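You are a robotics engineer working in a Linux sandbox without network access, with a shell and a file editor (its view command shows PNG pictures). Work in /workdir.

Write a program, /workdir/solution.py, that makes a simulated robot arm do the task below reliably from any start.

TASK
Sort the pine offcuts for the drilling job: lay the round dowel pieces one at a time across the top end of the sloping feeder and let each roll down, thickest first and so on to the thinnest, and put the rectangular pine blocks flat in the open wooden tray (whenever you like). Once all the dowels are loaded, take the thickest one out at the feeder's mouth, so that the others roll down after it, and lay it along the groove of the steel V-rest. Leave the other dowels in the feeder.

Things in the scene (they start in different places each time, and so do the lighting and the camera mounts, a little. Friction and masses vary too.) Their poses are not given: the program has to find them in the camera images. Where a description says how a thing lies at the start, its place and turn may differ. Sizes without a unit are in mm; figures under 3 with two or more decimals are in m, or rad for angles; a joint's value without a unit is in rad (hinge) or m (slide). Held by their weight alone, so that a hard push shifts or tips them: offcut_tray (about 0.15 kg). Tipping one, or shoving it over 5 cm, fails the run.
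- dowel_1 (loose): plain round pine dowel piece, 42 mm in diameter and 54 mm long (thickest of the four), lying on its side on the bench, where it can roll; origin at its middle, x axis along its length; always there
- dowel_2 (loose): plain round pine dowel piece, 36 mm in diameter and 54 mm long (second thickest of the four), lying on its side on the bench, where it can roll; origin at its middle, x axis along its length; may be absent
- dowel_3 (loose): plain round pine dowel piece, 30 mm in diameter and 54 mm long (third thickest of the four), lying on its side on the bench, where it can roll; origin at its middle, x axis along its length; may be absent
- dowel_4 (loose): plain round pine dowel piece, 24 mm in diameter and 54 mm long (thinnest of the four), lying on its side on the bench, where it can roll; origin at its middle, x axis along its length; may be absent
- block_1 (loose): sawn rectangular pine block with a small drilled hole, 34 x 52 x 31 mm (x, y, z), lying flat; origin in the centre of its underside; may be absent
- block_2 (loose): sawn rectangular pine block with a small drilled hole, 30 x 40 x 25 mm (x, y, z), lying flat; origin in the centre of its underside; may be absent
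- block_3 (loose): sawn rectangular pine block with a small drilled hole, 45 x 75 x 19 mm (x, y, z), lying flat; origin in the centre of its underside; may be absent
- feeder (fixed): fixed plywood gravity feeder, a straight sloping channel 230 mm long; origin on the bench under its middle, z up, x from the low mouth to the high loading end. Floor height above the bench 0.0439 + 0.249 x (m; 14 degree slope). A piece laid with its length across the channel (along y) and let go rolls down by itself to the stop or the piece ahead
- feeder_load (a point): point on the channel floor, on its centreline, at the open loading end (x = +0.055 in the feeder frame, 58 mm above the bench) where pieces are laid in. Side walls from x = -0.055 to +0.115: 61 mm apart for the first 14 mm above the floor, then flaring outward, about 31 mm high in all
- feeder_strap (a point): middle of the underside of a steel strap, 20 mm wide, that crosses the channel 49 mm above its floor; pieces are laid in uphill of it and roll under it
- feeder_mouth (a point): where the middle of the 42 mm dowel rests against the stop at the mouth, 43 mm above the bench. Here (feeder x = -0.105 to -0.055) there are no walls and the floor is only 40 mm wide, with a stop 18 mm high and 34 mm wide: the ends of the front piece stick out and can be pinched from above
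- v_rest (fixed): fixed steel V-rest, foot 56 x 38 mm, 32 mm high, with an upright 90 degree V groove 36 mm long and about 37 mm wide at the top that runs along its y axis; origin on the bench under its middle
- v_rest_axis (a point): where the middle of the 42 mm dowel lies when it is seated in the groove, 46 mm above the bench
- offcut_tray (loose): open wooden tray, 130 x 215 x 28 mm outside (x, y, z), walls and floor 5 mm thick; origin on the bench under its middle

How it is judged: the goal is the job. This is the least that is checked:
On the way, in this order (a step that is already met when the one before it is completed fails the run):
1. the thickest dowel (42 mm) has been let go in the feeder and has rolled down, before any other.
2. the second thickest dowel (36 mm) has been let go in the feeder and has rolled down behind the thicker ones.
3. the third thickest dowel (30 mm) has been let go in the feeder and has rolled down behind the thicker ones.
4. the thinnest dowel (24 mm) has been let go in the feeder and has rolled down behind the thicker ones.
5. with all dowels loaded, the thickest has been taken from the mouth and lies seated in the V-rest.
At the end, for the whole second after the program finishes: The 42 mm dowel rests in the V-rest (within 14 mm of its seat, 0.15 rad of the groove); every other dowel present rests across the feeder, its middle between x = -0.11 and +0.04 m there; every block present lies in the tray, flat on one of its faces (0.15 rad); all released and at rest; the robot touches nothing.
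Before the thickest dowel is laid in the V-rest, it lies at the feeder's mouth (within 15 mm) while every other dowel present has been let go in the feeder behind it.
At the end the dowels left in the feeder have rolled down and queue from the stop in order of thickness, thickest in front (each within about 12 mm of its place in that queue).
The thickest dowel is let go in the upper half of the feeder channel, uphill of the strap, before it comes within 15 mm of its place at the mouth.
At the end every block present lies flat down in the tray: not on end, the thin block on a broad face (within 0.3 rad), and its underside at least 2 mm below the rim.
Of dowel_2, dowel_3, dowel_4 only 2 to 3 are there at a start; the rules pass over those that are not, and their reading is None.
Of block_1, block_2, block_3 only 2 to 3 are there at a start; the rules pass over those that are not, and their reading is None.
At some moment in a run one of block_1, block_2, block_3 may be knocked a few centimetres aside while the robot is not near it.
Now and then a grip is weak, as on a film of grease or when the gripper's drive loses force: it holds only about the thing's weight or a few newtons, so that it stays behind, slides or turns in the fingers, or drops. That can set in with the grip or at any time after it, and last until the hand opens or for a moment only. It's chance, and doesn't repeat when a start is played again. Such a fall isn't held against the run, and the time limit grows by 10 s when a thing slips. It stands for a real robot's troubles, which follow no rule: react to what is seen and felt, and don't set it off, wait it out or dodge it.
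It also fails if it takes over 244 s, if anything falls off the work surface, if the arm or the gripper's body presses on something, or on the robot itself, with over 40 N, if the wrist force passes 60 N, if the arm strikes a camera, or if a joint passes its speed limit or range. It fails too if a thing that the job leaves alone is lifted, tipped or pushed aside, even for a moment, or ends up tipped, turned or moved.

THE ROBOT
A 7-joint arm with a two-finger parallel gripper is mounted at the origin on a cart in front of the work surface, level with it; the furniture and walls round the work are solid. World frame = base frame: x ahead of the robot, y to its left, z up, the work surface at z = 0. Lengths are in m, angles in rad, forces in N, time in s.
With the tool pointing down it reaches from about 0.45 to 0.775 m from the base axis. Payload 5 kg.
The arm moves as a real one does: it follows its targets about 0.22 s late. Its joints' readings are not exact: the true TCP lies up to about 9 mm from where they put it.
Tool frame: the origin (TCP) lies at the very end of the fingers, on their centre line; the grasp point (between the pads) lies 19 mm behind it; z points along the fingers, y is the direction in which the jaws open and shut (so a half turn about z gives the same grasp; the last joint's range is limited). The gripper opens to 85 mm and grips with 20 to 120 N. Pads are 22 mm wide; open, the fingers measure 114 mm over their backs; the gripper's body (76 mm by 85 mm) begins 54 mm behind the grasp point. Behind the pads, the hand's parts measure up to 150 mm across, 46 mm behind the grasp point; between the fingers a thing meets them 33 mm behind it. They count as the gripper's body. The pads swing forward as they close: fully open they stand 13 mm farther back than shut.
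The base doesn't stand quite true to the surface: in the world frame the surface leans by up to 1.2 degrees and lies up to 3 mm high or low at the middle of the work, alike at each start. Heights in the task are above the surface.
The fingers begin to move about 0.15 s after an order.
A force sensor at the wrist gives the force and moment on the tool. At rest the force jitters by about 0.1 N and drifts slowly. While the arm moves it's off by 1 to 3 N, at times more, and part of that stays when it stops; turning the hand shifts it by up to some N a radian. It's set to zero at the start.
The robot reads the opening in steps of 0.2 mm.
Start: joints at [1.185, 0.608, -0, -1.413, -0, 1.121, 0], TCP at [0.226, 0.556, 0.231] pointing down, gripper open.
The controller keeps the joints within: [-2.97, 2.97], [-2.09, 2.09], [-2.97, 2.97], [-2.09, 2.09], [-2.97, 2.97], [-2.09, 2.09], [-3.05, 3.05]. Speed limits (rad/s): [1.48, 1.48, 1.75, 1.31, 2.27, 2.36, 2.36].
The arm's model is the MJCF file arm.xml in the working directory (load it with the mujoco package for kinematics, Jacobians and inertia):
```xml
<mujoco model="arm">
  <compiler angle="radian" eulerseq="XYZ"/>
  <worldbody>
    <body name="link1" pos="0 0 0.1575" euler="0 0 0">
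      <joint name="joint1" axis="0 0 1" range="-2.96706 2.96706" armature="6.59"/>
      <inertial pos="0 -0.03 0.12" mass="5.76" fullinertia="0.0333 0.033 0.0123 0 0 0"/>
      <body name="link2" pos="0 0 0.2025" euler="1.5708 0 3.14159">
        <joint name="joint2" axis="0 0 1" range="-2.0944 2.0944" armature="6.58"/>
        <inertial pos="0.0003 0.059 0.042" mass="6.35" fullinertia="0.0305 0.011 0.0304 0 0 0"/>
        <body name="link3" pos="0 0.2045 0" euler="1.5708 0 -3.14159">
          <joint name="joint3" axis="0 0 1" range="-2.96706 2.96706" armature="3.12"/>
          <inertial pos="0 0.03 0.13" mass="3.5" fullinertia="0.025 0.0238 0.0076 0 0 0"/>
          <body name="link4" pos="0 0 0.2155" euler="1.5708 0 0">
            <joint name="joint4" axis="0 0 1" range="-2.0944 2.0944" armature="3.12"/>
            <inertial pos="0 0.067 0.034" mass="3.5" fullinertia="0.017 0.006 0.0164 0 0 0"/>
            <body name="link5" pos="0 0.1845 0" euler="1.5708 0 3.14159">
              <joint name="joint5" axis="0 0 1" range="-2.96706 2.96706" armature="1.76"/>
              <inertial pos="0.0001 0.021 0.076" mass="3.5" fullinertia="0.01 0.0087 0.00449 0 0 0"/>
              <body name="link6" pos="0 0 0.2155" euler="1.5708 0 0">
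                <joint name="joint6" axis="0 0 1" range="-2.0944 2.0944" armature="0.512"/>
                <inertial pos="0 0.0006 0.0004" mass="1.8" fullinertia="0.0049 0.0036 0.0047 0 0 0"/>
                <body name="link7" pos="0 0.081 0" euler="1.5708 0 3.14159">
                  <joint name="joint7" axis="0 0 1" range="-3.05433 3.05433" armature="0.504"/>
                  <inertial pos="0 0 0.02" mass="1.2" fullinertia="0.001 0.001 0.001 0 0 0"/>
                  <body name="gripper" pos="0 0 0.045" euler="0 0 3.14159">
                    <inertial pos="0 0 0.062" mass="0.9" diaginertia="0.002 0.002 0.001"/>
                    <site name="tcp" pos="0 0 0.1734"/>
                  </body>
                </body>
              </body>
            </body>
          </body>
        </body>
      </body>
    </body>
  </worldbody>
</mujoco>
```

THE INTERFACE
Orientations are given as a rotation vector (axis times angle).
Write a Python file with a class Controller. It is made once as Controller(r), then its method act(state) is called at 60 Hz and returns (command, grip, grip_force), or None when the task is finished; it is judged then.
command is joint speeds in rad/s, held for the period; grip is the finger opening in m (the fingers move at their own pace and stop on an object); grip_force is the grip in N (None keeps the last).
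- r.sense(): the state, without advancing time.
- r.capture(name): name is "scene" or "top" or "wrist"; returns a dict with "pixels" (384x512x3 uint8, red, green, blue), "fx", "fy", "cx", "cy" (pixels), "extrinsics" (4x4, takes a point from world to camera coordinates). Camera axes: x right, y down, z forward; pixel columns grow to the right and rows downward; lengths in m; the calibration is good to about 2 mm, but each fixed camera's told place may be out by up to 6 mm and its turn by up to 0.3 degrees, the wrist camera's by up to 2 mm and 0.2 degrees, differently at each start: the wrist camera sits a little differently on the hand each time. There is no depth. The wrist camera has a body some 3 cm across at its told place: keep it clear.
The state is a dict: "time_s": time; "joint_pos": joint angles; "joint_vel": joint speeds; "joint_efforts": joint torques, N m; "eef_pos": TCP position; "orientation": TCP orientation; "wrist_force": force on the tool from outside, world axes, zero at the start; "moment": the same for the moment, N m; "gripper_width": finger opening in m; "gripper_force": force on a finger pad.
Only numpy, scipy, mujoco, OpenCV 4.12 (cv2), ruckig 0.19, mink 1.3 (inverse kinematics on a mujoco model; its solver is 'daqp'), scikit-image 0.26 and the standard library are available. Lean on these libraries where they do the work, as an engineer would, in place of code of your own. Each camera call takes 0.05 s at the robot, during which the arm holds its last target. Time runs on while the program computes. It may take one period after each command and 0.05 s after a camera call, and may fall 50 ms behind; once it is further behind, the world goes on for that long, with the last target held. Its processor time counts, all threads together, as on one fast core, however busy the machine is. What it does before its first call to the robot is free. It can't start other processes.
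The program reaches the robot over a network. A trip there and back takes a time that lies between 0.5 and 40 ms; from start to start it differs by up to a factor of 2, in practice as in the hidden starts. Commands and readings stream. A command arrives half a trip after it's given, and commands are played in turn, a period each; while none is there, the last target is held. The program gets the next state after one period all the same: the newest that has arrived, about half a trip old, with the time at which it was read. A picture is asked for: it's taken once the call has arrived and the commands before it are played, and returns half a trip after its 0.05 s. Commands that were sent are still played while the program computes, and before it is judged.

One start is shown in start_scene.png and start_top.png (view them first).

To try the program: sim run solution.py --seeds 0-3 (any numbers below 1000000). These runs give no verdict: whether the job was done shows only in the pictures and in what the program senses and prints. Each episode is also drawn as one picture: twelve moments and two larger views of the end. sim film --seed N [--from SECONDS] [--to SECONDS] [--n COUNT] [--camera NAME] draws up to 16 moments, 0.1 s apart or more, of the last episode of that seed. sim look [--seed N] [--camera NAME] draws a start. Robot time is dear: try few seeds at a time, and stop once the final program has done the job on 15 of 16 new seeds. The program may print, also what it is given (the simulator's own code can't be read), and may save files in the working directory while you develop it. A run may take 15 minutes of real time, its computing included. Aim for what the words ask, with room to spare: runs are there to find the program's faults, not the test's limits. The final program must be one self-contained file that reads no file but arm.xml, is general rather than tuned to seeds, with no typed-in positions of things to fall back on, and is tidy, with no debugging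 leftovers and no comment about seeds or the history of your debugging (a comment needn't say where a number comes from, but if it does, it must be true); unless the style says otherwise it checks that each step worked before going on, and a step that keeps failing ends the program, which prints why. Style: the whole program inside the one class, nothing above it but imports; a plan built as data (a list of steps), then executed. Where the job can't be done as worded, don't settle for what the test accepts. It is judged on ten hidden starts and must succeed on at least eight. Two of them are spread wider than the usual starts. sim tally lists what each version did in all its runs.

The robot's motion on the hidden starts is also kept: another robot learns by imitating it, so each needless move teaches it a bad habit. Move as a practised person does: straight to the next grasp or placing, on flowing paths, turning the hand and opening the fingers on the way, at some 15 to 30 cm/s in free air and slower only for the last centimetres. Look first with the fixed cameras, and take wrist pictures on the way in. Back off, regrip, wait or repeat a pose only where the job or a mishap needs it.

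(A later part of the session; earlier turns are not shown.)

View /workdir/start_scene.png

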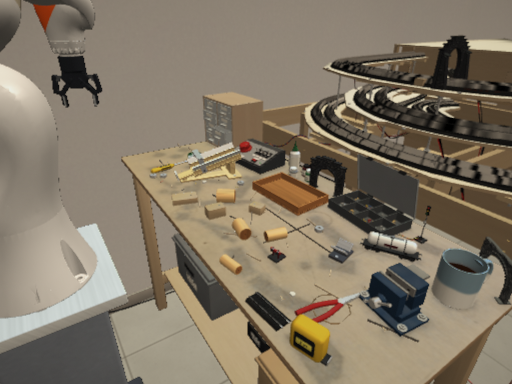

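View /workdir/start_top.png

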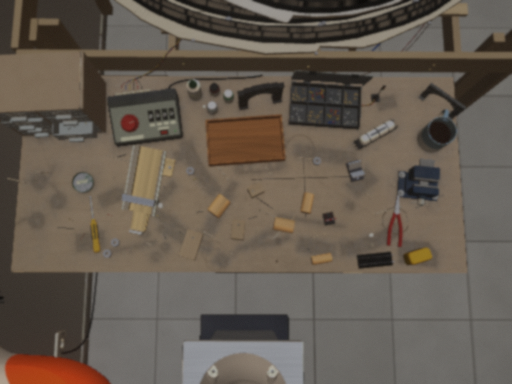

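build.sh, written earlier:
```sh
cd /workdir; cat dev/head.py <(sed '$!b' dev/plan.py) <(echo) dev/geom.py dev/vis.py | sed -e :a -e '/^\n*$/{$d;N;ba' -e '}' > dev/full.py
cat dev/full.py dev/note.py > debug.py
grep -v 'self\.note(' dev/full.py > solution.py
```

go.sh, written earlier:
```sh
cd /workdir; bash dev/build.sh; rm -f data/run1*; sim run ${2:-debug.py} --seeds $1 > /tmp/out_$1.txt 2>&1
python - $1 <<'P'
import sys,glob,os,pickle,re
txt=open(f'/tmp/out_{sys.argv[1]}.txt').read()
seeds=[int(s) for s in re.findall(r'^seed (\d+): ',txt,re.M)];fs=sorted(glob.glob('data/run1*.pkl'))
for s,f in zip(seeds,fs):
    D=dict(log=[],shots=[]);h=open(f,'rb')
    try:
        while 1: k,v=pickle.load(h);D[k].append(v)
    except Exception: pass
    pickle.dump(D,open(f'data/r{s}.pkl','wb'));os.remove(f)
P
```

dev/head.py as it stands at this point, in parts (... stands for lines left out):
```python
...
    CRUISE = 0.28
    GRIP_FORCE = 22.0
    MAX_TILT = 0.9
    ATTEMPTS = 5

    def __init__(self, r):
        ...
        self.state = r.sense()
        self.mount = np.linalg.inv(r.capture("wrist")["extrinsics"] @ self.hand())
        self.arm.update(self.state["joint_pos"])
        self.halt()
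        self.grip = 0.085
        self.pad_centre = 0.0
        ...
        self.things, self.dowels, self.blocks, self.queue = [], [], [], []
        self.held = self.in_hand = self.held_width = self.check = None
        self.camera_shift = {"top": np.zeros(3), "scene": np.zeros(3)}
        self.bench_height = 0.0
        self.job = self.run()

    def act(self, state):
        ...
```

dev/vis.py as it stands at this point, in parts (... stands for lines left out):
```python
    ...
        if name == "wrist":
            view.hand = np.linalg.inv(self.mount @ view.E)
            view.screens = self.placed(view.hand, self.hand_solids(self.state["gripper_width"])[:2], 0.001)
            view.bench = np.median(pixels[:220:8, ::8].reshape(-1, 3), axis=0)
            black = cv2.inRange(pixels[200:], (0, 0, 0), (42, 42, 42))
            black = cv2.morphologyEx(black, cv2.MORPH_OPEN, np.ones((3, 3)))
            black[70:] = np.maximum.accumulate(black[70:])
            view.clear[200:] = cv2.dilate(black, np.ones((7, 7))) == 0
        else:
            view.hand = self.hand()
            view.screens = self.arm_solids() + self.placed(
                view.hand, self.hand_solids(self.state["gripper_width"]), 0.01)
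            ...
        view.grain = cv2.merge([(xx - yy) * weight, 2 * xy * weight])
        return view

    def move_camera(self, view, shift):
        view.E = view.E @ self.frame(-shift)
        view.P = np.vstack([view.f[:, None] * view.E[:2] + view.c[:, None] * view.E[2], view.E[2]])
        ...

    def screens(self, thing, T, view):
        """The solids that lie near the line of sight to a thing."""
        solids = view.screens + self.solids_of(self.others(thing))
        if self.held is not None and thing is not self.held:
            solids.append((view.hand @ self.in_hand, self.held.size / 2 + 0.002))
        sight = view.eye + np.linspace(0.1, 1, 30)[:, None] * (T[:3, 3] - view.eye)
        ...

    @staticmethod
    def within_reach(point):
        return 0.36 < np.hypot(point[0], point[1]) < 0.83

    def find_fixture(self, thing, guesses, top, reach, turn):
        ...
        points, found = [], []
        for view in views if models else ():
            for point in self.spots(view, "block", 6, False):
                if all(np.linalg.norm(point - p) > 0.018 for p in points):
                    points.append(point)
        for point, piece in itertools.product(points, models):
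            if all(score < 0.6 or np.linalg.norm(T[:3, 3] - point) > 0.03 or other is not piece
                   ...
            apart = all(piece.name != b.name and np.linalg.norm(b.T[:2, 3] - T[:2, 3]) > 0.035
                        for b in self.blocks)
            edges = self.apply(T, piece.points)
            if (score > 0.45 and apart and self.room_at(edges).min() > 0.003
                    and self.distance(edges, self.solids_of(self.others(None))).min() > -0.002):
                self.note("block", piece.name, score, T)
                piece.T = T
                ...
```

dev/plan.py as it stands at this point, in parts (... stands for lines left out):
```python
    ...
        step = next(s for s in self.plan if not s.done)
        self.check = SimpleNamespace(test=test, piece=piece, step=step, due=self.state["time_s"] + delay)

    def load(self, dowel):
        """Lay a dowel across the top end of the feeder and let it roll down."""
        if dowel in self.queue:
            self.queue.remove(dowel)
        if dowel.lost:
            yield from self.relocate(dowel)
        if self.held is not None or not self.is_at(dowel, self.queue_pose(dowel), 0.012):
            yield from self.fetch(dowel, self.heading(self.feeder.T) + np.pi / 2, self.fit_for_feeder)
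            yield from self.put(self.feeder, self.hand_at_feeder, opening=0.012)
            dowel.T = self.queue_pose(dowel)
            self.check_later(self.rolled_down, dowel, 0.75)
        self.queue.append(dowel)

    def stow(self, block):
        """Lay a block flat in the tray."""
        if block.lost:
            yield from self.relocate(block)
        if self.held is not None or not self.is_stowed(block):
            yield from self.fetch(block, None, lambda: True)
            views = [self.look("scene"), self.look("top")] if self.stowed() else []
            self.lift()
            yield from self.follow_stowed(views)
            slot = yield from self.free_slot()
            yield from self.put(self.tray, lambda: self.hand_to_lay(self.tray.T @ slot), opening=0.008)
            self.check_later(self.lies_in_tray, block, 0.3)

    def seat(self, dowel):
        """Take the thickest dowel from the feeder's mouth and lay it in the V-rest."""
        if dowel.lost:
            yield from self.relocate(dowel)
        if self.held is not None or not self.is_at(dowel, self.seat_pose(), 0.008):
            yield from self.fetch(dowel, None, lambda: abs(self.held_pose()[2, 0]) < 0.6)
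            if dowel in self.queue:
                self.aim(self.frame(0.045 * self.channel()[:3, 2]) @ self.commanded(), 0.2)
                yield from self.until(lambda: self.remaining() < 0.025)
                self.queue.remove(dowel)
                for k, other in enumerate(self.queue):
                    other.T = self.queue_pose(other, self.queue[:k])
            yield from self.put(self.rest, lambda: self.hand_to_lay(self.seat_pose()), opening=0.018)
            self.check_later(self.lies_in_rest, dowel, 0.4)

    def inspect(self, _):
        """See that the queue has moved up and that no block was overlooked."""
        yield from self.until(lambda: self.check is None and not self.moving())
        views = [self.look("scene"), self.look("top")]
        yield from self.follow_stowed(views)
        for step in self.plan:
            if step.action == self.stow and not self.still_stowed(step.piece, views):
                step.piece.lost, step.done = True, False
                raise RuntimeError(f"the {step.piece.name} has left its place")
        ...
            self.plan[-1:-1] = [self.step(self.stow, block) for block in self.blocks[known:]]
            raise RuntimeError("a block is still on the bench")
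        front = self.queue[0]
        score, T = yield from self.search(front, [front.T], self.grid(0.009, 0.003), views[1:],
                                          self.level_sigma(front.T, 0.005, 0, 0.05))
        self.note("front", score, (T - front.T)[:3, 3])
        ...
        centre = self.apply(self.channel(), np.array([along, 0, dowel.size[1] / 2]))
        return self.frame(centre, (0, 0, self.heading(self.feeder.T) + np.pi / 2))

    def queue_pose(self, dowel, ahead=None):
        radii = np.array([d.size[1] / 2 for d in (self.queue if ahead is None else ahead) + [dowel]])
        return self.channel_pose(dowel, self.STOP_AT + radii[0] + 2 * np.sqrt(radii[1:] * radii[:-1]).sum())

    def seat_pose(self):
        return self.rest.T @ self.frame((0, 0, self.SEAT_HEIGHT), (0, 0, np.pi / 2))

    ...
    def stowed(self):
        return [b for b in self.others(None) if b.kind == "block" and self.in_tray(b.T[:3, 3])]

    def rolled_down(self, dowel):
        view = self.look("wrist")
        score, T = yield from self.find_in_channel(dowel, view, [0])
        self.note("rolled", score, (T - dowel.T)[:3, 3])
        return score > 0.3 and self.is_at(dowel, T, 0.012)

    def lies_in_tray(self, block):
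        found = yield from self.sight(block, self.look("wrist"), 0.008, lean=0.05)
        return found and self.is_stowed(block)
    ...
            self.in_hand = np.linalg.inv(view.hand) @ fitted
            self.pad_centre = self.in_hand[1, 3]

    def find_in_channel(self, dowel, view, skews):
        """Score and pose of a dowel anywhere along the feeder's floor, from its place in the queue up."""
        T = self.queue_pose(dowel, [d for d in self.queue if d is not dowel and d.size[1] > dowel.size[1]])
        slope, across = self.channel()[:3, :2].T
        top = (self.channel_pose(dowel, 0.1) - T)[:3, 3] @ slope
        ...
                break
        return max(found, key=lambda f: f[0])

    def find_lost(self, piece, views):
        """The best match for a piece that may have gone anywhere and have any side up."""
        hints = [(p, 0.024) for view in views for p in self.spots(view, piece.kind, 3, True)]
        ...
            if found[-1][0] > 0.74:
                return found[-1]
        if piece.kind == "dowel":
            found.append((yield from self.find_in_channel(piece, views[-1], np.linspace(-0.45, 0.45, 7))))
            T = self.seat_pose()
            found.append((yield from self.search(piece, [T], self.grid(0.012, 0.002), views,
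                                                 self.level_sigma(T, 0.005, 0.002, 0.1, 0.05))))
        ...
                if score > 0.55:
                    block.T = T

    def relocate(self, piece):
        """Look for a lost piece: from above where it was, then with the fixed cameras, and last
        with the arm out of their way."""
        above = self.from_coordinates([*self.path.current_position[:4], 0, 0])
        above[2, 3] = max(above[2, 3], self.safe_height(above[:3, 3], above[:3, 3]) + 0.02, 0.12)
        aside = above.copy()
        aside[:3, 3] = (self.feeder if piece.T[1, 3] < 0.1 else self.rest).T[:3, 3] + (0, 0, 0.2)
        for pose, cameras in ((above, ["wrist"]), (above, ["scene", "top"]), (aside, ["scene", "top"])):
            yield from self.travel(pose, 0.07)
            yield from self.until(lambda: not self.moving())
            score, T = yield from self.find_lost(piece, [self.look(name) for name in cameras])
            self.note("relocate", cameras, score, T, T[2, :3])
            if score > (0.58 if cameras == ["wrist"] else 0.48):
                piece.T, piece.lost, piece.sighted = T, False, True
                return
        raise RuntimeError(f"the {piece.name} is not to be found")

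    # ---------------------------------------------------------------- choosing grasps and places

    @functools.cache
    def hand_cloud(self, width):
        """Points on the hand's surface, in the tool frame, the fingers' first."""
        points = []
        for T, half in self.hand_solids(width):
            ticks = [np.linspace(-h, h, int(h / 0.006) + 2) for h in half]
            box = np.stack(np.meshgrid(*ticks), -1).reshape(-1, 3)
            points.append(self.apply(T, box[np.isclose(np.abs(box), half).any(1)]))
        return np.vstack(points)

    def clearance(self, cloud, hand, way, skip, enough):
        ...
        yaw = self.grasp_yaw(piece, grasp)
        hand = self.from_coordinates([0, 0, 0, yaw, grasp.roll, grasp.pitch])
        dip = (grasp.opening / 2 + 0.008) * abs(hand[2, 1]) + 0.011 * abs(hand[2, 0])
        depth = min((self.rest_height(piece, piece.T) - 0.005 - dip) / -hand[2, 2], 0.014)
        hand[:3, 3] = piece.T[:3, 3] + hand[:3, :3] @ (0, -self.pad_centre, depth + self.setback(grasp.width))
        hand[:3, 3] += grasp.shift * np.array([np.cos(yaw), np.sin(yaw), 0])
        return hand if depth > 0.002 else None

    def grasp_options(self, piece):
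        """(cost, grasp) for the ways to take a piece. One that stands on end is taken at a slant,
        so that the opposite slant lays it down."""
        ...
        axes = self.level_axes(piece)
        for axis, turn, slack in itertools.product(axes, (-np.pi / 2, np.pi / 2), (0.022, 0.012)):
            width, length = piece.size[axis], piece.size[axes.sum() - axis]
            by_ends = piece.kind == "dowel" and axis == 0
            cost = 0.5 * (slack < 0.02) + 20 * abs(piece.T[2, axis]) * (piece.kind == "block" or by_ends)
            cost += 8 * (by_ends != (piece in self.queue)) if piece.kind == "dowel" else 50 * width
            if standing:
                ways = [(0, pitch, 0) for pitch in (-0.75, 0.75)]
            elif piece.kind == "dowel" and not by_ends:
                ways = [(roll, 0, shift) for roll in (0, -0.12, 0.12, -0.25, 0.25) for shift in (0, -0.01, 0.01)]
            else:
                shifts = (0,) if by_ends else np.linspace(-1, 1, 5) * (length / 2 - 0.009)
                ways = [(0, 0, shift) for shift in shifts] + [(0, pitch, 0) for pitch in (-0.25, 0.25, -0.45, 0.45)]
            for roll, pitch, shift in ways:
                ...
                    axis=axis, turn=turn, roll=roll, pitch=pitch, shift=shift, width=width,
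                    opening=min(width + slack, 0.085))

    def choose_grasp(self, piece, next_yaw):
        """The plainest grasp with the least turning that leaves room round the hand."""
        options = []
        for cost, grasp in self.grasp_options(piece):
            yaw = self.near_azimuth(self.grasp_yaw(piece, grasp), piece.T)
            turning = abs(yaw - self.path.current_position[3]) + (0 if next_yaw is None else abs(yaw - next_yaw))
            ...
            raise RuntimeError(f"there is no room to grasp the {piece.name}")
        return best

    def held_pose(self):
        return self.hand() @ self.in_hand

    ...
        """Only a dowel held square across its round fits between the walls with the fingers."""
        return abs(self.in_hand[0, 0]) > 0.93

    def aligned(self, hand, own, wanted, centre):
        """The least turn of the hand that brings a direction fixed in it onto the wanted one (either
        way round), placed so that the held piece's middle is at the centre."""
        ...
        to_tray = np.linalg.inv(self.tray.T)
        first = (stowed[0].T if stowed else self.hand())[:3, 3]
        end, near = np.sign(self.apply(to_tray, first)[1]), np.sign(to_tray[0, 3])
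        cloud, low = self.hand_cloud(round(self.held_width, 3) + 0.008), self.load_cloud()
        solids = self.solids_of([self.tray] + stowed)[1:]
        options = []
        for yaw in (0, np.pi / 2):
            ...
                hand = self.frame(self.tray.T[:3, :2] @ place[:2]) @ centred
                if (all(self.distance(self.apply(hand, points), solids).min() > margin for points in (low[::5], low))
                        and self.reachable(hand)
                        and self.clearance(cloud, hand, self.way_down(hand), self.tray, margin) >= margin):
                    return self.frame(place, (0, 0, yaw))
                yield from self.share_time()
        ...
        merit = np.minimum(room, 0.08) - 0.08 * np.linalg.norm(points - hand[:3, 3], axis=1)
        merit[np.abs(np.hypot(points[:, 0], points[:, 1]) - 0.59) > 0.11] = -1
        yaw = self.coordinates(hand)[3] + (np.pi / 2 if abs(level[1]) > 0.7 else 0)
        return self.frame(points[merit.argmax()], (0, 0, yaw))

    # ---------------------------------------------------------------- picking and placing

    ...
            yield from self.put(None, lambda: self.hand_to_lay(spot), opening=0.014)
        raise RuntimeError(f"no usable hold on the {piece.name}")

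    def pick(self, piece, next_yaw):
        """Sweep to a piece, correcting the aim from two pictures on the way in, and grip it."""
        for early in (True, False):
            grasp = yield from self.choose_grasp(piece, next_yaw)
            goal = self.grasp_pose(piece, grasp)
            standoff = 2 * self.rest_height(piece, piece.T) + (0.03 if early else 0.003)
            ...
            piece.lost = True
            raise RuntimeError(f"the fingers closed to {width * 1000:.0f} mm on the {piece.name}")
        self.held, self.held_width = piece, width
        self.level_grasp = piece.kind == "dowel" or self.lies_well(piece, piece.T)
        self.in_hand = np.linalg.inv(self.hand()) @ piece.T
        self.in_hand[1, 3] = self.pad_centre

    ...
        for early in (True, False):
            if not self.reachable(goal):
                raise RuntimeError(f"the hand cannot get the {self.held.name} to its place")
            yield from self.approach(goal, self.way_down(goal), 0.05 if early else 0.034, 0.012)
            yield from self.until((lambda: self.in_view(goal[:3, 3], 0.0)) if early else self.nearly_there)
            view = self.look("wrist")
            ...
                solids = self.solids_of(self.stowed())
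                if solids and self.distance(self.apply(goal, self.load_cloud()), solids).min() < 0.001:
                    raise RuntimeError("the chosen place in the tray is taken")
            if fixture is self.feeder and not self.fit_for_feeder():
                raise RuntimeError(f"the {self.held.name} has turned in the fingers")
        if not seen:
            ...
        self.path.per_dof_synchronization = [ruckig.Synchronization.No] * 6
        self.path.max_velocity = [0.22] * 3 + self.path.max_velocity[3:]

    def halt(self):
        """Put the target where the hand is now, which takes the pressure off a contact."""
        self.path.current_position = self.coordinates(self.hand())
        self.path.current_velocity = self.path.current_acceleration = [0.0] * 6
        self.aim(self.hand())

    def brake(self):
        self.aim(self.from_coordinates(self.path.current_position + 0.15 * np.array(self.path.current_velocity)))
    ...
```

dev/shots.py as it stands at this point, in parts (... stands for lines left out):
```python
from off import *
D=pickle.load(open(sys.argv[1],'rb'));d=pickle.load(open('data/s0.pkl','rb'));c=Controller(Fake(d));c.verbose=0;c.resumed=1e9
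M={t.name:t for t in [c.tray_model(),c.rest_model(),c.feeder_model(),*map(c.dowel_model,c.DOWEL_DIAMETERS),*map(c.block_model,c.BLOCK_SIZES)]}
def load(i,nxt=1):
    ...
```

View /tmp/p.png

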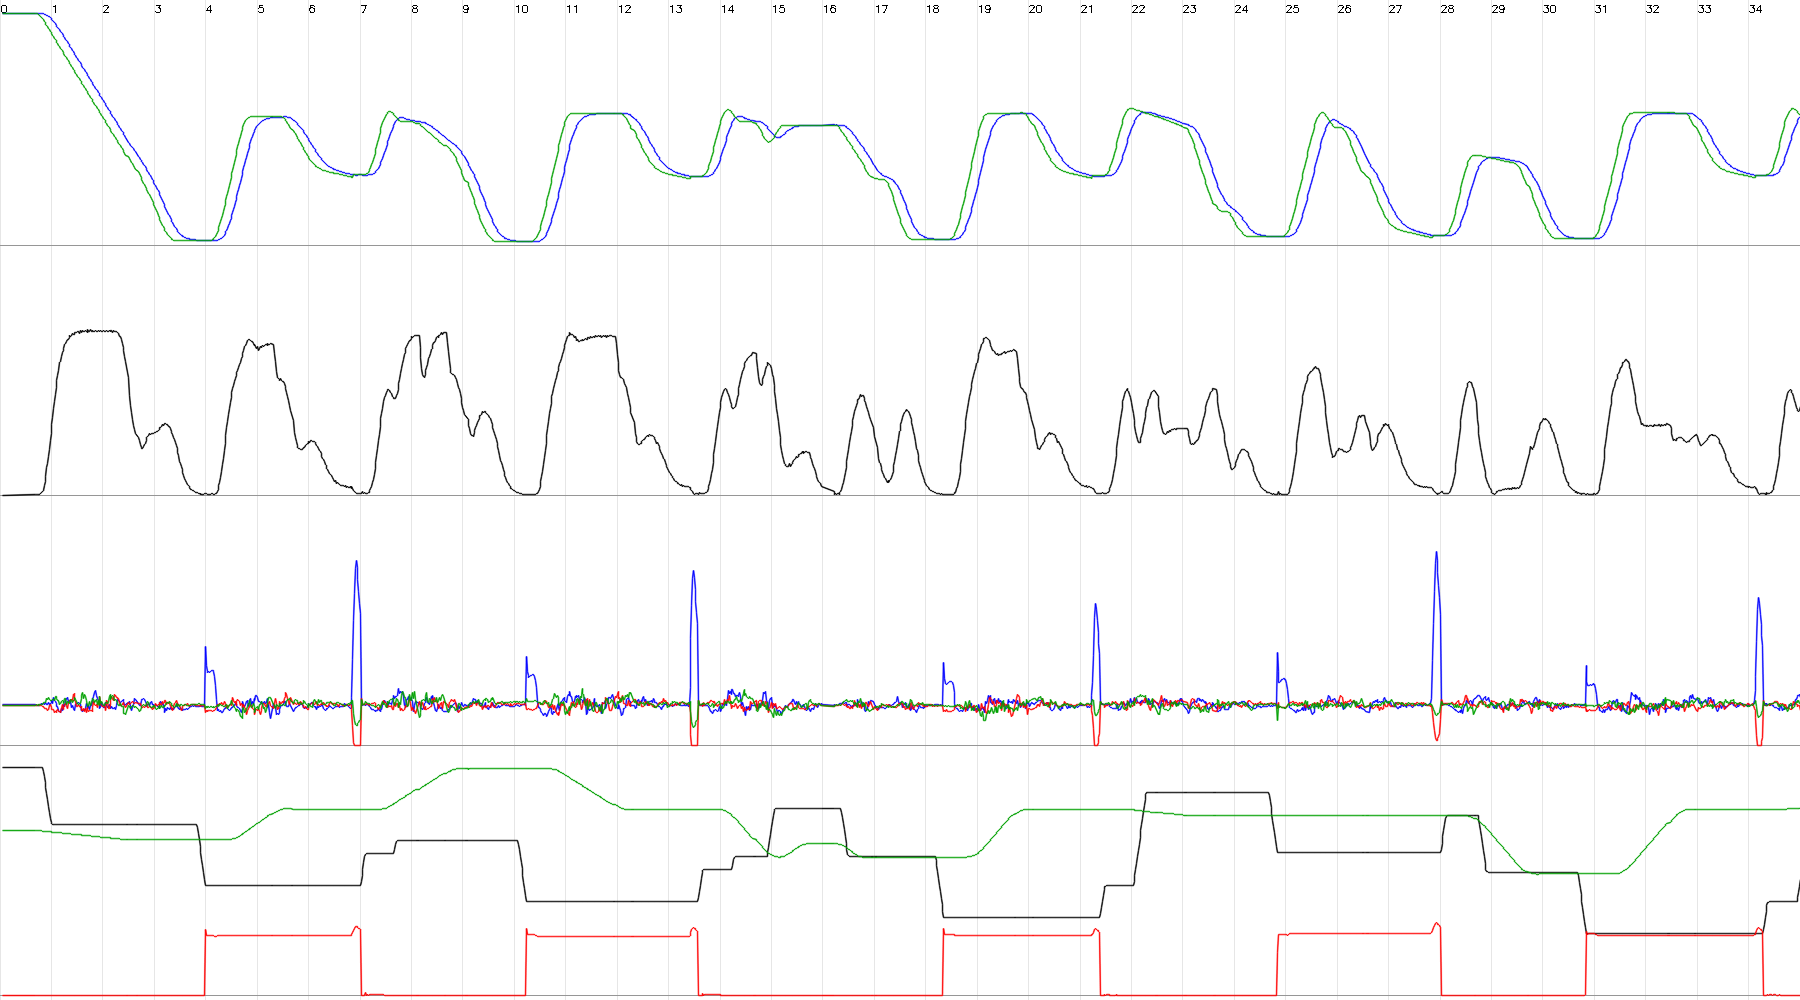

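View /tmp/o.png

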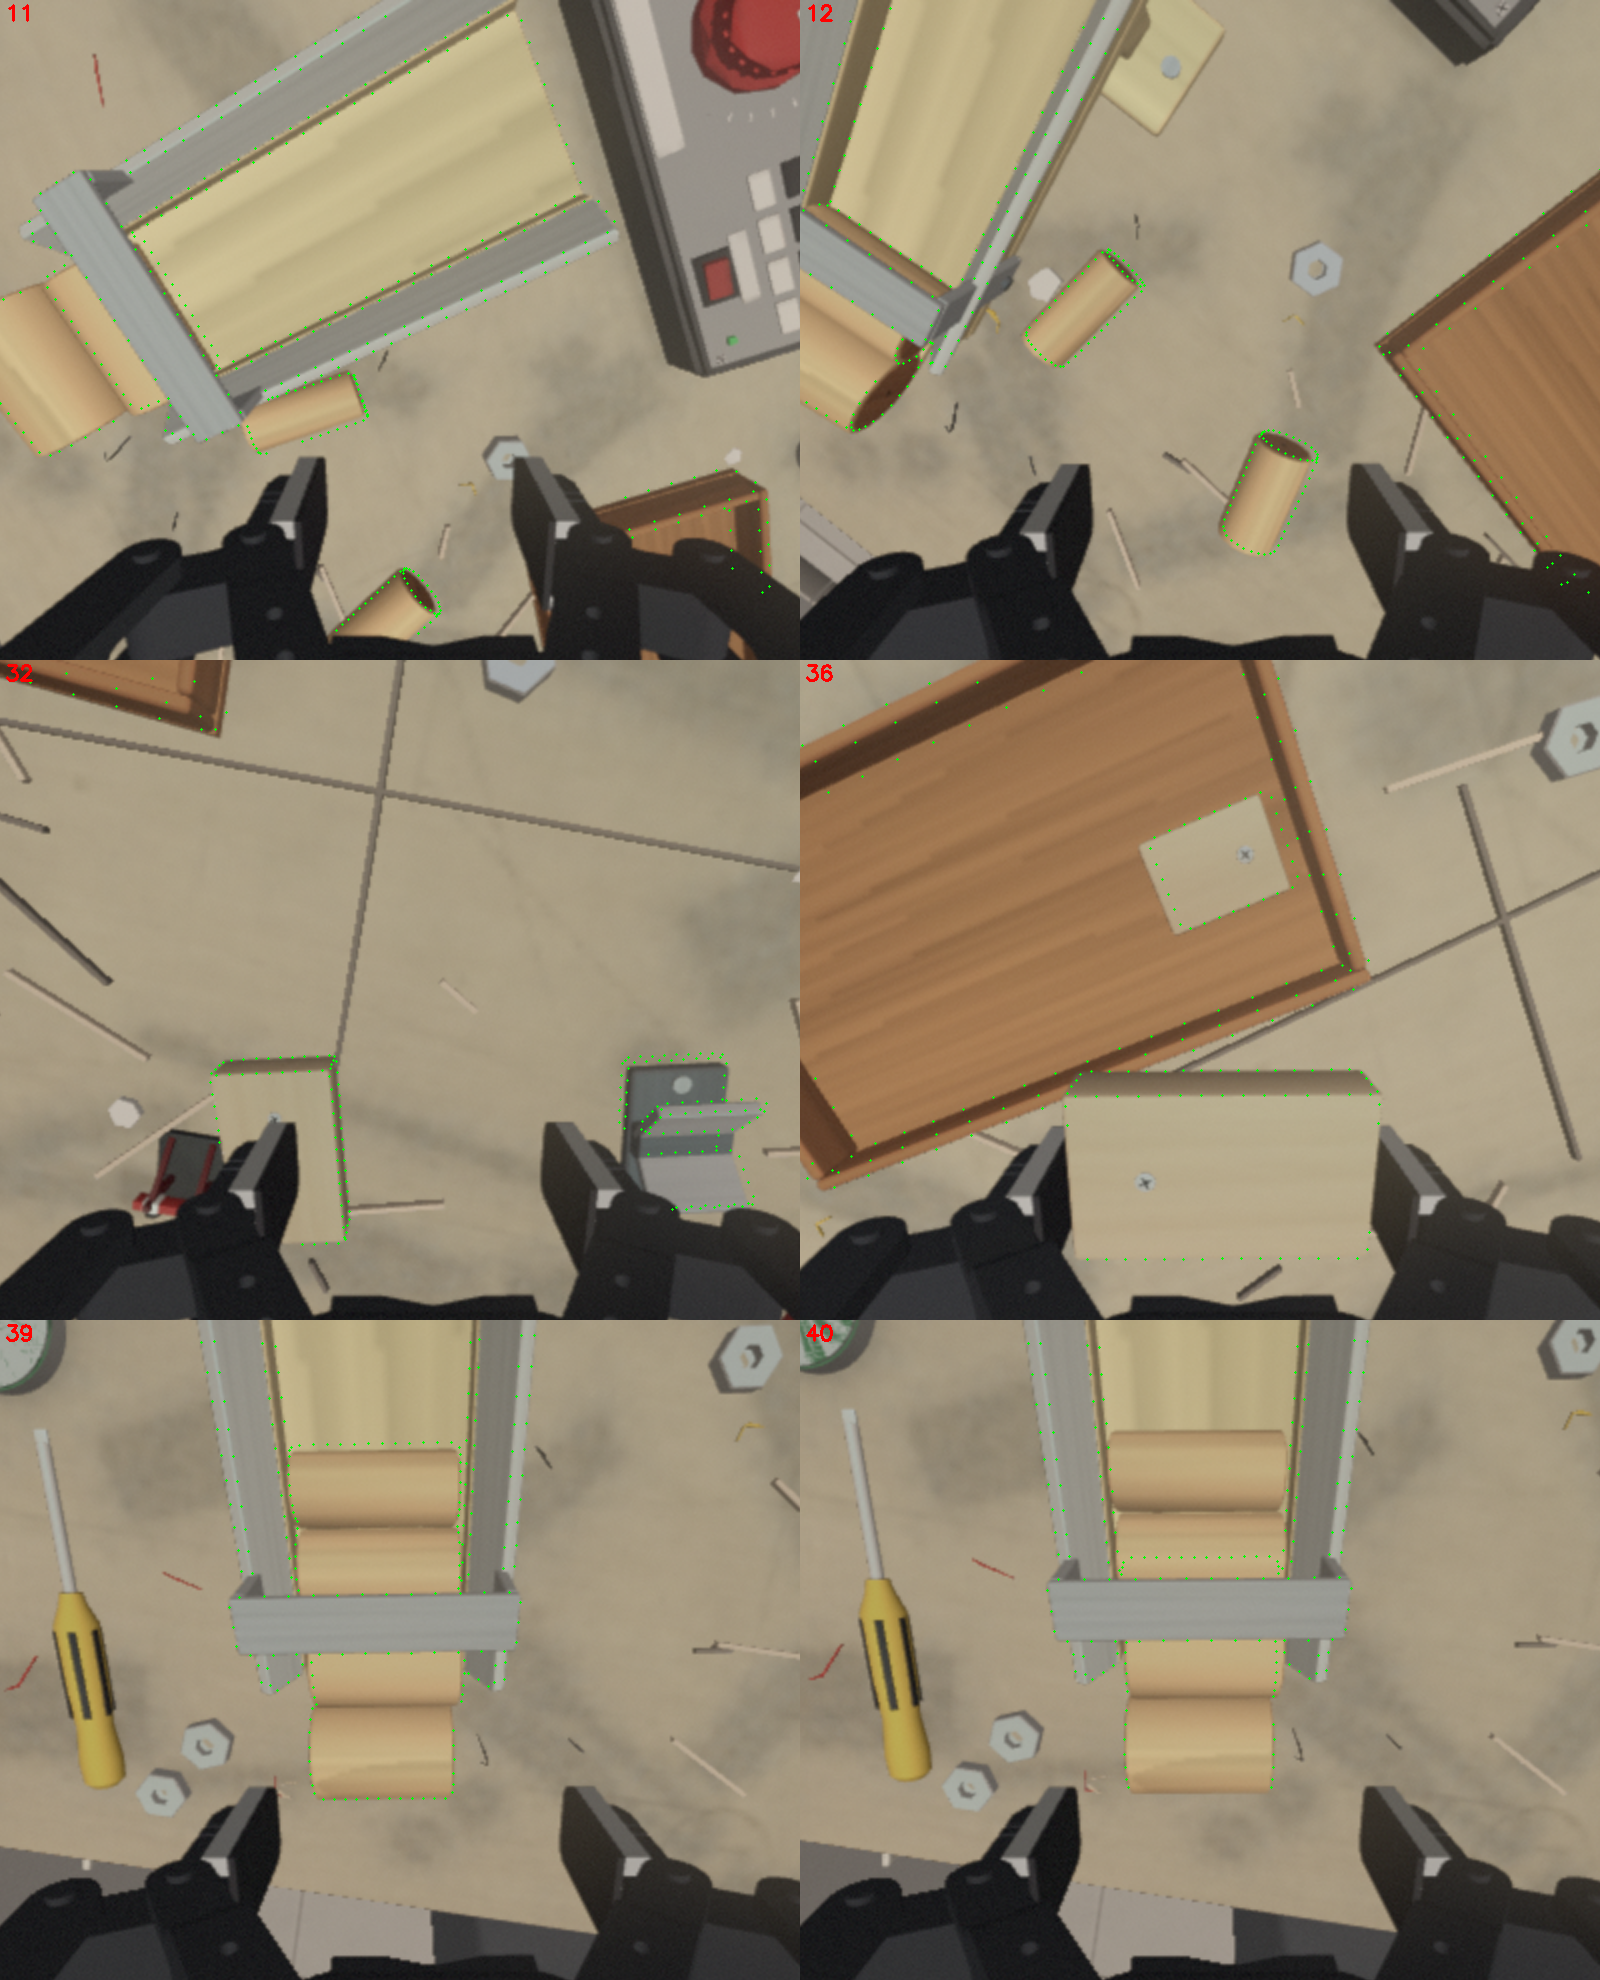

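```bash
cd /workdir; python - <<'E'
def rep(a,b):
    global s
    assert a in s,a
    s=s.replace(a,b)
def cut(a,b,new):
    global s
    i=s.index(a);j=s.index(b,i);s=s[:i]+new+s[j:]
s=open('dev/head.py').read()
rep("ATTEMPTS = 5","ATTEMPTS = 8")
rep("        self.bench_height = 0.0\n","        self.bench_height, self.wrist_bench = 0.0, None\n")
open('dev/head.py','w').write(s)

s=open('dev/vis.py').read()
rep('''            view.bench = np.median(pixels[:220:8, ::8].reshape(-1, 3), axis=0)
''','')
rep('''            view.clear[200:] = cv2.dilate(black, np.ones((7, 7))) == 0
''','''            view.clear[200:] = cv2.dilate(black, np.ones((7, 7))) == 0
            view.bench = self.bench_colour(view)
''')
rep('''    def move_camera''','''    def bench_colour(self, view):
        """The colour of the bare bench in a wrist picture, or in the last one that showed enough."""
        ground = self.grid(0.16, 0.02) + (*view.eye[:2], self.bench_height)
        ground = ground[(self.room_at(ground) > 0.015) & (self.apply(view.E, ground)[:, 2] > 0.05)]
        uv = self.project(view, ground)
        bare = (uv > 0).all(1) & (uv < (511, 200)).all(1)
        bare &= ~self.hidden(ground, view.eye, self.solids_of(self.others(None)))
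        if bare.sum() >= 15:
            self.wrist_bench = np.median(self.sample(view.pixels, uv[None, bare])[0], axis=0)
        return np.median(view.pixels[:200:8, ::8], axis=(0, 1)) if self.wrist_bench is None else self.wrist_bench

    def move_camera''')
rep('''        solids = view.screens + self.solids_of(self.others(thing))
''','''        solids = view.screens + [(T, half * (1, 0.75, 0.75) if other.kind == "dowel" else half)
                                 for other in self.others(thing) for T, half in self.solids_of([other])]
''')
rep('''            if (score > 0.45 and apart and self.room_at(edges).min() > 0.003
''','''            in_sight = all(self.hidden(edges, view.eye, view.screens).mean() < 0.3 for view in views)
            if (score > 0.45 and apart and in_sight and self.room_at(edges).min() > 0.003
''')
rep('''                if all(np.linalg.norm(point - p) > 0.018 for p in points):
''','''                if (all(np.linalg.norm(point - p) > 0.018 for p in points)
                        and not any(self.hidden(point[None], v.eye, v.screens)[0] for v in views)):
''')
rep('''            in_sight = all(self.hidden(edges, view.eye, view.screens).mean() < 0.3 for view in views)
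''','''            in_sight = all(self.hidden(edges, view.eye, view.screens).mean() < 0.3 for view in views)
''')
rep("0.36 < np.hypot(point[0], point[1]) < 0.83","0.36 < np.hypot(point[0], point[1]) < 0.8")
open('dev/vis.py','w').write(s)

s=open('dev/plan.py').read()
cut('    def load(self','    def inspect','''    def load(self, dowel):
        """Lay a dowel across the top end of the feeder and let it roll down."""
        self.queue = [d for d in self.queue if d is not dowel]
        if dowel.lost:
            yield from self.relocate(dowel)
        if self.held is not None or not self.is_at(dowel, self.queue_pose(dowel), 0.012):
            yield from self.fetch(dowel, by_ends=False, next_yaw=self.heading(self.feeder.T) + np.pi / 2)
            yield from self.put(self.feeder, self.hand_at_feeder, opening=0.012)
            self.check_later(self.rolled_down, dowel, 0.75)
        self.line_up(self.queue + [dowel])

    def stow(self, block):
        """Lay a block flat in the tray."""
        if block.lost:
            yield from self.relocate(block)
        if block not in self.things:
            print(f"What looked like the {block.name} from afar is none")
        elif self.held is not None or not self.is_stowed(block):
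            yield from self.fetch(block)
            views = [self.look("scene"), self.look("top")] if self.stowed() else []
            self.lift()
            yield from self.follow_stowed(views)
            slot = yield from self.free_slot()
            yield from self.put(self.tray, lambda: self.hand_to_lay(self.tray.T @ slot), opening=0.008)
            self.check_later(self.lies_in_tray, block, 0.3)

    def seat(self, dowel):
        """Take the thickest dowel from the feeder's mouth and lay it in the V-rest."""
        behind = self.dowels[1:]
        if dowel.lost:
            yield from self.relocate(dowel)
            self.line_up(self.dowels if self.is_at(dowel, self.queue_pose(dowel), 0.012) else behind)
        if self.held is not None or not self.is_at(dowel, self.seat_pose(), 0.008):
            yield from self.fetch(dowel, by_ends=True)
            if dowel in self.queue:
                self.aim(self.frame(0.045 * self.channel()[:3, 2]) @ self.commanded(), 0.2)
                yield from self.until(lambda: self.remaining() < 0.025)
                self.line_up(behind)
            yield from self.put(self.rest, lambda: self.hand_to_lay(self.seat_pose()), opening=0.018)
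            self.check_later(self.lies_in_rest, dowel, 0.4)

''')
rep("if step.action == self.stow and not self.still_stowed(step.piece, views):","if step.piece in self.stowed() and not self.still_stowed(step.piece, views):")
rep("self.grid(0.009, 0.003), views[1:],","self.grid(0.015, 0.003), views[1:],")
cut('    def queue_pose','    def seat_pose','''    def queue_pose(self, dowel):
        """Where a dowel comes to rest behind the thicker ones in the feeder."""
        radii = np.array([d.size[1] / 2 for d in self.queue if d.size[1] > dowel.size[1]] + [dowel.size[1] / 2])
        return self.channel_pose(dowel, self.STOP_AT + radii[0] + 2 * np.sqrt(radii[1:] * radii[:-1]).sum())

    def line_up(self, dowels):
        self.queue = dowels
        for dowel in dowels:
            dowel.T = self.queue_pose(dowel)

''')
rep("T = self.queue_pose(dowel, [d for d in self.queue if d is not dowel and d.size[1] > dowel.size[1]])","T = self.queue_pose(dowel)")
cut('    def rolled_down','    def lies_in_tray','''    def rolled_down(self, dowel):
        """It is seen in the queue or, if the strap hides it there, is nowhere further up."""
        score, T = yield from self.find_in_channel(dowel, self.look("wrist"))
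        self.note("rolled", score, (T - dowel.T)[:3, 3])
        return score < 0.58 or self.is_at(dowel, T, 0.012)

''')
cut('    def find_in_channel','    def find_lost','''    def find_in_channel(self, dowel, view):
        """Score and pose of a dowel anywhere along the feeder's floor, from its place in the queue up."""
        T = self.queue_pose(dowel)
        slope, across = self.channel()[:3, :2].T
        top = (self.channel_pose(dowel, 0.1) - T)[:3, 3] @ slope
        shifts, sigma = self.grid(0.01, 0.002, (slope, 0.5 * across)), self.level_sigma(T, 0.005, 0.001, 0.1)
        found = [(yield from self.search(dowel, [T], shifts, [view], sigma))]
        for along in np.arange(0.02, top, 0.02) if found[0][0] < 0.58 else ():
            poses = self.turns(self.frame(along * slope) @ T, 0.45, 0.15)
            found.append((yield from self.search(dowel, poses, shifts, [view], sigma)))
        return max(found, key=lambda f: f[0])

''')
rep('''            found.append((yield from self.find_in_channel(piece, views[-1], np.linspace(-0.45, 0.45, 7))))
''','''            found.append((yield from self.find_in_channel(piece, views[-1])))
            if self.queue:
                T = self.frame(0.028 * self.channel()[:3, 2]) @ self.channel_pose(piece, -0.05)
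                shifts = self.grid(0.05, 0.002, self.channel()[:3, ::2].T * [[1], [0.2]])
                score, T = yield from self.search(piece, self.turns(T, 0.3, 0.1), shifts, views,
                                                  self.level_sigma(T, 0.005, 0.003, 0.1, 0.1), tries=2)
                found.append((score - 0.1, T))
''')
cut('    def relocate','    # ---------------------------------------------------------------- choosing','''    def relocate(self, piece):
        """Look for a lost piece: from above where it was, over the queue if it may have rolled there,
        with the fixed cameras, and last with the arm out of their way."""
        def vantage(point, yaw):
            return self.from_coordinates([*point[:2], max(self.safe_height(point, point) + 0.02, 0.12), yaw, 0, 0])

        above = vantage(self.commanded()[:3, 3], self.path.current_position[3])
        aside = above.copy()
        aside[:3, 3] = (self.feeder if piece.T[1, 3] < 0.1 else self.rest).T[:3, 3] + (0, 0, 0.2)
        looks = [(above, ["wrist"]), (None, ["scene", "top"]), (aside, ["scene", "top"])]
        if piece.kind == "dowel" and self.distance(piece.T[None, :3, 3], self.solids_of([self.feeder]))[0] < 0.07:
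            looks.insert(1, (vantage(self.channel_pose(piece, -0.08)[:3, 3], self.heading(self.feeder.T)), ["wrist"]))
        for pose, cameras in looks:
            if pose is not None:
                yield from self.travel(pose, 0.07)
                yield from self.until(lambda: not self.moving())
            score, T = yield from self.find_lost(piece, [self.look(name) for name in cameras])
            self.note("relocate", cameras, score, T, T[2, :3])
            close = cameras == ["wrist"]
            illusion = not close and not piece.sighted and np.linalg.norm((T - piece.T)[:2, 3]) < 0.02
            if score > (0.62 if close else 0.5) and not illusion:
                piece.T, piece.lost, piece.sighted = T, False, piece.sighted or close
                return
        if piece.kind == "dowel" or piece.sighted:
            raise RuntimeError(f"the {piece.name} is not to be found")
        self.things.remove(piece)

''')
rep('''        depth = min((self.rest_height(piece, piece.T) - 0.005 - dip) / -hand[2, 2], 0.014)
''','''        if self.lies_well(piece, piece.T):
            below, least = self.rest_height(piece, piece.T) - 0.005, 0.002
        else:
            below, least = piece.size[self.level_axes(piece).sum() - grasp.axis] / 2 - 0.003, -0.003
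        depth = min((below - dip) / -hand[2, 2], 0.014)
''')
rep("return hand if depth > 0.002 else None","return hand if depth > least else None")
rep("def grasp_options(self, piece):","def grasp_options(self, piece, by_ends):")
rep('''            by_ends = piece.kind == "dowel" and axis == 0
''','''            at_ends = piece.kind == "dowel" and axis == 0
''')
rep('(piece.kind == "block" or by_ends)','(piece.kind == "block" or at_ends)')
rep("8 * (by_ends != (piece in self.queue))","8 * (at_ends != by_ends)")
rep('''                ways = [(0, pitch, 0) for pitch in (-0.75, 0.75)]
            elif piece.kind == "dowel" and not by_ends:''','''                ways = [(0, pitch, 0) for pitch in (-0.75, 0.75) if piece.kind == "dowel" or length < 0.036]
            elif piece.kind == "dowel" and not at_ends:''')
rep("(0,) if by_ends else","(0,) if at_ends else")
rep("def choose_grasp(self, piece, next_yaw):","def choose_grasp(self, piece, by_ends, next_yaw):")
rep("self.grasp_options(piece):","self.grasp_options(piece, by_ends):")
rep("self.choose_grasp(piece, next_yaw)","self.choose_grasp(piece, by_ends, next_yaw)")
rep("def pick(self, piece, next_yaw):","def pick(self, piece, by_ends, next_yaw):")
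cut('    def held_pose','    def aligned','''    def held_well(self, by_ends):
        """A dowel fits between the feeder's walls only if held square across its round, and into the
        V-rest only if held by its ends. A block must go into the tray with the hand fairly upright."""
        up, level = self.held_axes()
        return abs(level[int(by_ends)]) > 0.93 if up is None else abs(up[2]) > 0.87

''')
rep("not self.fit_for_feeder()","not self.held_well(by_ends=False)")
rep('''        self.level_grasp = piece.kind == "dowel" or self.lies_well(piece, piece.T)
''','')
cut('    def fetch','    def pick(','''    def fetch(self, piece, by_ends=False, next_yaw=None):
        """Get a piece into the hand. If the only possible hold won't do for what comes next, set
        the piece down in the clear and take it again."""
        for _ in range(4):
            if self.held is None:
                yield from self.pick(piece, by_ends, next_yaw)
            if self.held_well(by_ends):
                return
            self.lift()
            spot = yield from self.clear_spot()
            yield from self.put(None, lambda: self.hand_to_lay(spot), opening=0.014)
        raise RuntimeError(f"no usable hold on the {piece.name}")

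''')
rep('''        return self.frame(points[merit.argmax()], (0, 0, yaw))
''','''        cloud = self.hand_cloud(round(self.held_width, 3) + 0.014)
        for k in np.argsort(-merit)[:300]:
            spot = self.frame(points[k], (0, 0, yaw))
            hand = self.hand_to_lay(spot)
            if self.reachable(hand) and self.clearance(cloud, hand, self.way_down(hand), None, 0.01) >= 0.01:
                return spot
            yield from self.share_time()
        raise RuntimeError(f"there is nowhere to set the {self.held.name} down")
''')
rep("self.clearance(cloud, hand, self.way_down(hand), self.tray, margin) >= margin","self.clearance(high, hand, self.way_down(hand), None, margin) >= margin")
rep('''        cloud, low = self.hand_cloud(round(self.held_width, 3) + 0.008), self.load_cloud()
''','''        cloud = self.hand_cloud(round(self.held_width, 3) + 0.008)
        high, low = cloud[cloud[:, 2] <= -0.04], self.load_cloud()
''')
rep('''    def halt(self):
        """Put the target where the hand is now, which takes the pressure off a contact."""
        self.path.current_position = self.coordinates(self.hand())
        self.path.current_velocity = self.path.current_acceleration = [0.0] * 6
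        self.aim(self.hand())
''','''    def halt(self, hand):
        """Put the target at this pose at once, without a ramp."""
        self.path.current_position = self.coordinates(hand)
        self.path.current_velocity = self.path.current_acceleration = [0.0] * 6
        self.aim(hand)
''')
rep("                self.halt()\n","                self.halt(self.frame(-0.001 * down) @ self.hand())\n")
rep("0.034, 0.012)","0.034, 0.01)")
open('dev/plan.py','w').write(s)
s=open('dev/head.py').read()
rep("self.halt()","self.halt(self.hand())")
open('dev/head.py','w').write(s)
s=open('dev/shots.py').read()
rep("c.resumed=1e9","c.resumed=1e9;c.room=np.ones((2,350,700));c.room_corner=np.array(c.MAP_CORNER)")
open('dev/shots.py','w').write(s)
E
bash dev/build.sh; cat > dev/t1.py <<'E'
from shots import *
c.feeder=M['feeder']
names=[f'{d} mm dowel' for d in (42,36,30,24)]
for i in eval(sys.argv[2]):
    v=load(i,0);q=[M[n] for n in names if M[n] in c.things and np.linalg.norm(c.apply(np.linalg.inv(c.feeder.T),M[n].T[:3,3])[1])<.02];o=[]
    c.queue=q
    for n in names:
        if M[n] in q or M[n].size[1]<q[-1].size[1]:
            s,T=run(c.find_in_channel(M[n],v));o.append((n[:2],M[n] in q,round(float(s),2),round(float(np.linalg.norm((T-c.queue_pose(M[n]))[:3,3])),3)))
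    print(i,o)
E
export OMP_NUM_THREADS=1 OPENBLAS_NUM_THREADS=1; python dev/t1.py data/r1.pkl 6,11,12,17,26,39,40;python dev/t1.py data/r2.pkl 6,11,16,39,40; python dev/t1.py data/r3.pkl 6,11,16,29,30; time bash dev/go.sh 4-7; grep -vE " (held|sight|size|gripped|widths|tray|feeder|V-rest|step|stray (scene|top|wrist) 0) |mm dowel 0|'roll': 0.0, 'pitch': 0.0, 'shift': 0.0|descend 1.[34]|stray .* 0$" /tmp/out_4-7.txt
```

```text
6 [('42', True, 0.74, 0.001), ('36', False, 0.54, 0.005), ('30', False, 0.44, 0.014), ('24', False, 0.45, 0.153)]
11 [('42', True, 0.76, 0.002), ('36', True, 0.44, 0.143), ('30', False, 0.35, 0.001), ('24', False, 0.21, 0.002)]
12 [('42', True, 0.73, 0.002), ('36', True, 0.49, 0.004), ('30', False, 0.1, 0.046), ('24', False, 0.1, 0.007)]
17 [('42', True, 0.77, 0.002), ('36', True, 0.67, 0.002), ('30', True, 0.66, 0.002), ('24', False, 0.45, 0.089)]
26 [('42', True, 0.76, 0.001), ('36', True, 0.6, 0.002), ('30', True, 0.58, 0.001), ('24', True, 0.64, 0.002)]
39 [('42', True, 0.75, 0.003), ('36', True, 0.59, 0.004), ('30', True, 0.63, 0.002), ('24', True, 0.73, 0.003)]
40 [('42', True, 0.78, 0.002), ('36', True, 0.68, 0.001), ('30', True, 0.72, 0.002), ('24', True, 0.72, 0.002)]
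6 [('42', True, 0.74, 0.004), ('36', False, 0.48, 0.143), ('30', False, 0.51, 0.151), ('24', False, 0.28, 0.033)]
11 [('42', True, 0.56, 0.003), ('30', True, 0.69, 0.001), ('24', False, 0.43, 0.125)]
16 [('42', True, 0.57, 0.004), ('30', True, 0.73, 0.001), ('24', True, 0.7, 0.001)]
39 [('30', True, 0.55, 0.009), ('24', True, 0.55, 0.014)]
40 [('30', True, 0.0, 0.011), ('24', True, 0.0, 0.011)]
6 [('42', True, 0.76, 0.002), ('36', False, 0.48, 0.143), ('30', False, 0.4, 0.15), ('24', False, 0.39, 0.013)]
11 [('42', True, 0.44, 0.182), ('36', True, 0.72, 0.002), ('30', False, 0.4, 0.007), ('24', False, 0.38, 0.004)]
16 [('42', True, 0.73, 0.042), ('36', True, 0.71, 0.001), ('24', True, 0.65, 0.002)]
29 [('42', True, 0.0, 0.011), ('36', True, 0.0, 0.011), ('24', True, 0.0, 0.011)]
30 [('42', True, 0.0, 0.011), ('36', True, 0.0, 0.011), ('24', True, 0.0, 0.011)]
seed 4: ran (49.57 s, 1.57 s of it while the program computed)
  peaks (forces smoothed over 0.04 s; joint_speed as a share of its limit): {'wrist_N': 41.73, 'joint_speed': 0.72}
  printed:
    0.05 #1 block 52 mm block 0.7227 [ 0.415 -0.015  0.015]
    0.05 #1 block 40 mm block 0.6666 [ 0.464 -0.297  0.012]
    9.96 #5 descend -0.7127 12.5897
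    11.24 #6 rolled 0.7472 [ 0.    -0.001  0.   ]
    16.62 #10 descend -0.4874 5.0139
    17.91 #11 rolled 0.7282 [-0.001 -0.     0.   ]
    25.12 #15 descend -0.3776 2.7149
    26.41 #16 rolled 0.7597 [-0.002 -0.001  0.   ]
    31.42 #20 descend 5.9479 18.1657
    38.54 #27 descend -1.6031 5.4293
    46.73 #32 descend 1.7761 3.8677
    47.82 #35 front 0.6262 [ 0.004 -0.009 -0.   ]
    Done
seed 5: ran (41.8 s, 1.12 s of it while the program computed)
  peaks (forces smoothed over 0.04 s; joint_speed as a share of its limit): {'wrist_N': 23.29, 'joint_speed': 0.74}
  printed:
    0.05 #1 block 75 mm block 0.7135 [0.524 0.024 0.01 ]
    0.05 #1 block 52 mm block 0.6858 [0.419 0.046 0.015]
    0.05 #1 block 40 mm block 0.5702 [ 0.531 -0.098  0.013]
    0.05 #1 grasp {'axis': 1.0, 'turn': -1.571, 'roll': -0.12, 'pitch': 0.0, 'shift': 0.0, 'width': 0.042, 'opening': 0.064} 0.0093
    3.64 #2 grasp {'axis': 1.0, 'turn': -1.571, 'roll': -0.12, 'pitch': 0.0, 'shift': 0.0, 'width': 0.042, 'opening': 0.064} 0.0121
    8.19 #5 descend -0.6348 7.3592
    9.48 #6 rolled 0.7601 [-0.001 -0.001 -0.   ]
    14.47 #10 descend -0.1423 3.0471
    15.75 #11 rolled 0.7344 [-0.    -0.001  0.   ]
    22.92 #15 descend -0.5299 2.7521
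    24.20 #16 rolled 0.7185 [-0.001 -0.001 -0.   ]
    28.92 #20 descend -0.4855 9.1492
    35.61 #27 descend -0.9413 3.5976
    38.8 s, stow: there is no room left in the tray
    39.0 s, stow: there is no room left in the tray
    39.2 s, stow: there is no room left in the tray
    39.4 s, stow: there is no room left in the tray
    39.6 s, stow: there is no room left in the tray
    39.9 s, stow: there is no room left in the tray
    40.1 s, stow: there is no room left in the tray
    40.4 s, stow: there is no room left in the tray
seed 6: ran (55.91 s, 1.32 s of it while the program computed)
  peaks (forces smoothed over 0.04 s; joint_speed as a share of its limit): {'wrist_N': 22.26, 'joint_speed': 0.73}
  printed:
    0.05 #1 block 52 mm block 0.7161 [0.393 0.171 0.015]
    0.05 #1 block 40 mm block 0.6839 [ 0.432 -0.204  0.012]
    10.00 #5 descend -0.0531 5.9743
    11.29 #6 rolled 0.7755 [-0.001 -0.    -0.   ]
    17.19 #10 descend 0.3274 2.611
    18.48 #11 rolled 0.71 [-0. -0.  0.]
    20.36 #13 descend 1.2977 -0.2468
    23.86 #15 descend -0.0166 5.1291
    24.34 #15 grasp {'axis': 1.0, 'turn': -1.571, 'roll': 0.0, 'pitch': 0.0, 'shift': -0.01, 'width': 0.024, 'opening': 0.046} 0.0144
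    25.14 #16 rolled 0.6906 [-0.001 -0.001 -0.   ]
    25.29 #17 grasp {'axis': 1.0, 'turn': -1.571, 'roll': 0.0, 'pitch': 0.0, 'shift': -0.01, 'width': 0.024, 'opening': 0.046} 0.0127
    29.47 #20 descend 0.5836 2.7469
    30.83 #21 rolled 0.5689 [-0.002 -0.001 -0.   ]
    31.12 #22 wide 0.8006 [0.418 0.236 0.016]
    37.50 #25 descend -0.8898 3.8371
    44.97 #32 descend -2.3348 7.4334
    53.27 #37 descend -0.2564 5.5591
    54.38 #40 front 0.6366 [-0.002 -0.011  0.   ]
    Done
seed 7: ran (46.99 s, 1.67 s of it while the program computed)
  peaks (forces smoothed over 0.04 s; joint_speed as a share of its limit): {'wrist_N': 20.94, 'joint_speed': 0.75}
  printed:
    0.05 #1 block 75 mm block 0.7001 [ 0.432 -0.092  0.008]
    0.05 #1 block 52 mm block 0.6448 [ 0.554 -0.138  0.015]
    0.05 #1 block 40 mm block 0.5648 [ 0.573 -0.219  0.012]
    8.27 #5 descend -0.1999 3.6893
    9.55 #6 rolled 0.7938 [-0.001 -0.003 -0.001]
    16.69 #10 descend 0.3714 4.8658
    17.98 #11 rolled 0.6622 [-0.001 -0.     0.   ]
    23.12 #15 descend 0.0258 3.0425
    24.41 #16 rolled 0.661 [-0.002 -0.001 -0.   ]
    30.06 #20 descend -0.1152 3.6685
    33.08 #23 descend 1.2896 0.6865
    36.47 #27 descend -1.1287 4.7416
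    38.62 #29 wide 0.6507 [ 0.529 -0.248  0.012]
    40.51 #32 stray top 9
    40.67 #32 followed 75 mm block 0.7522 [ 0.691 -0.072  0.018]
    40.8 s, stow: there is no room left in the tray
    41.0 s, stow: there is no room left in the tray
    41.02 #36 stray top 1
    41.2 s, stow: the 40 mm block slipped out
    41.92 #37 relocate ['wrist'] 0.631 [ 0.531 -0.248  0.013] [-0.  0.  1.]
    44.4 s, stow: there is no room left in the tray
    44.7 s, stow: there is no room left in the tray
    45.0 s, stow: there is no room left in the tray
    45.2 s, stow: there is no room left in the tray
    45.4 s, stow: there is no room left in the tray
seed 4 drawn, picture: /workdir/pics/film_29_4.png
seed 5 drawn, picture: /workdir/pics/film_29_5.png
seed 6 drawn, picture: /workdir/pics/film_29_6.png
seed 7 drawn, picture: /workdir/pics/film_29_7.png
4 run

real	2m23.281s
user	0m1.359s
sys	0m0.437s
```

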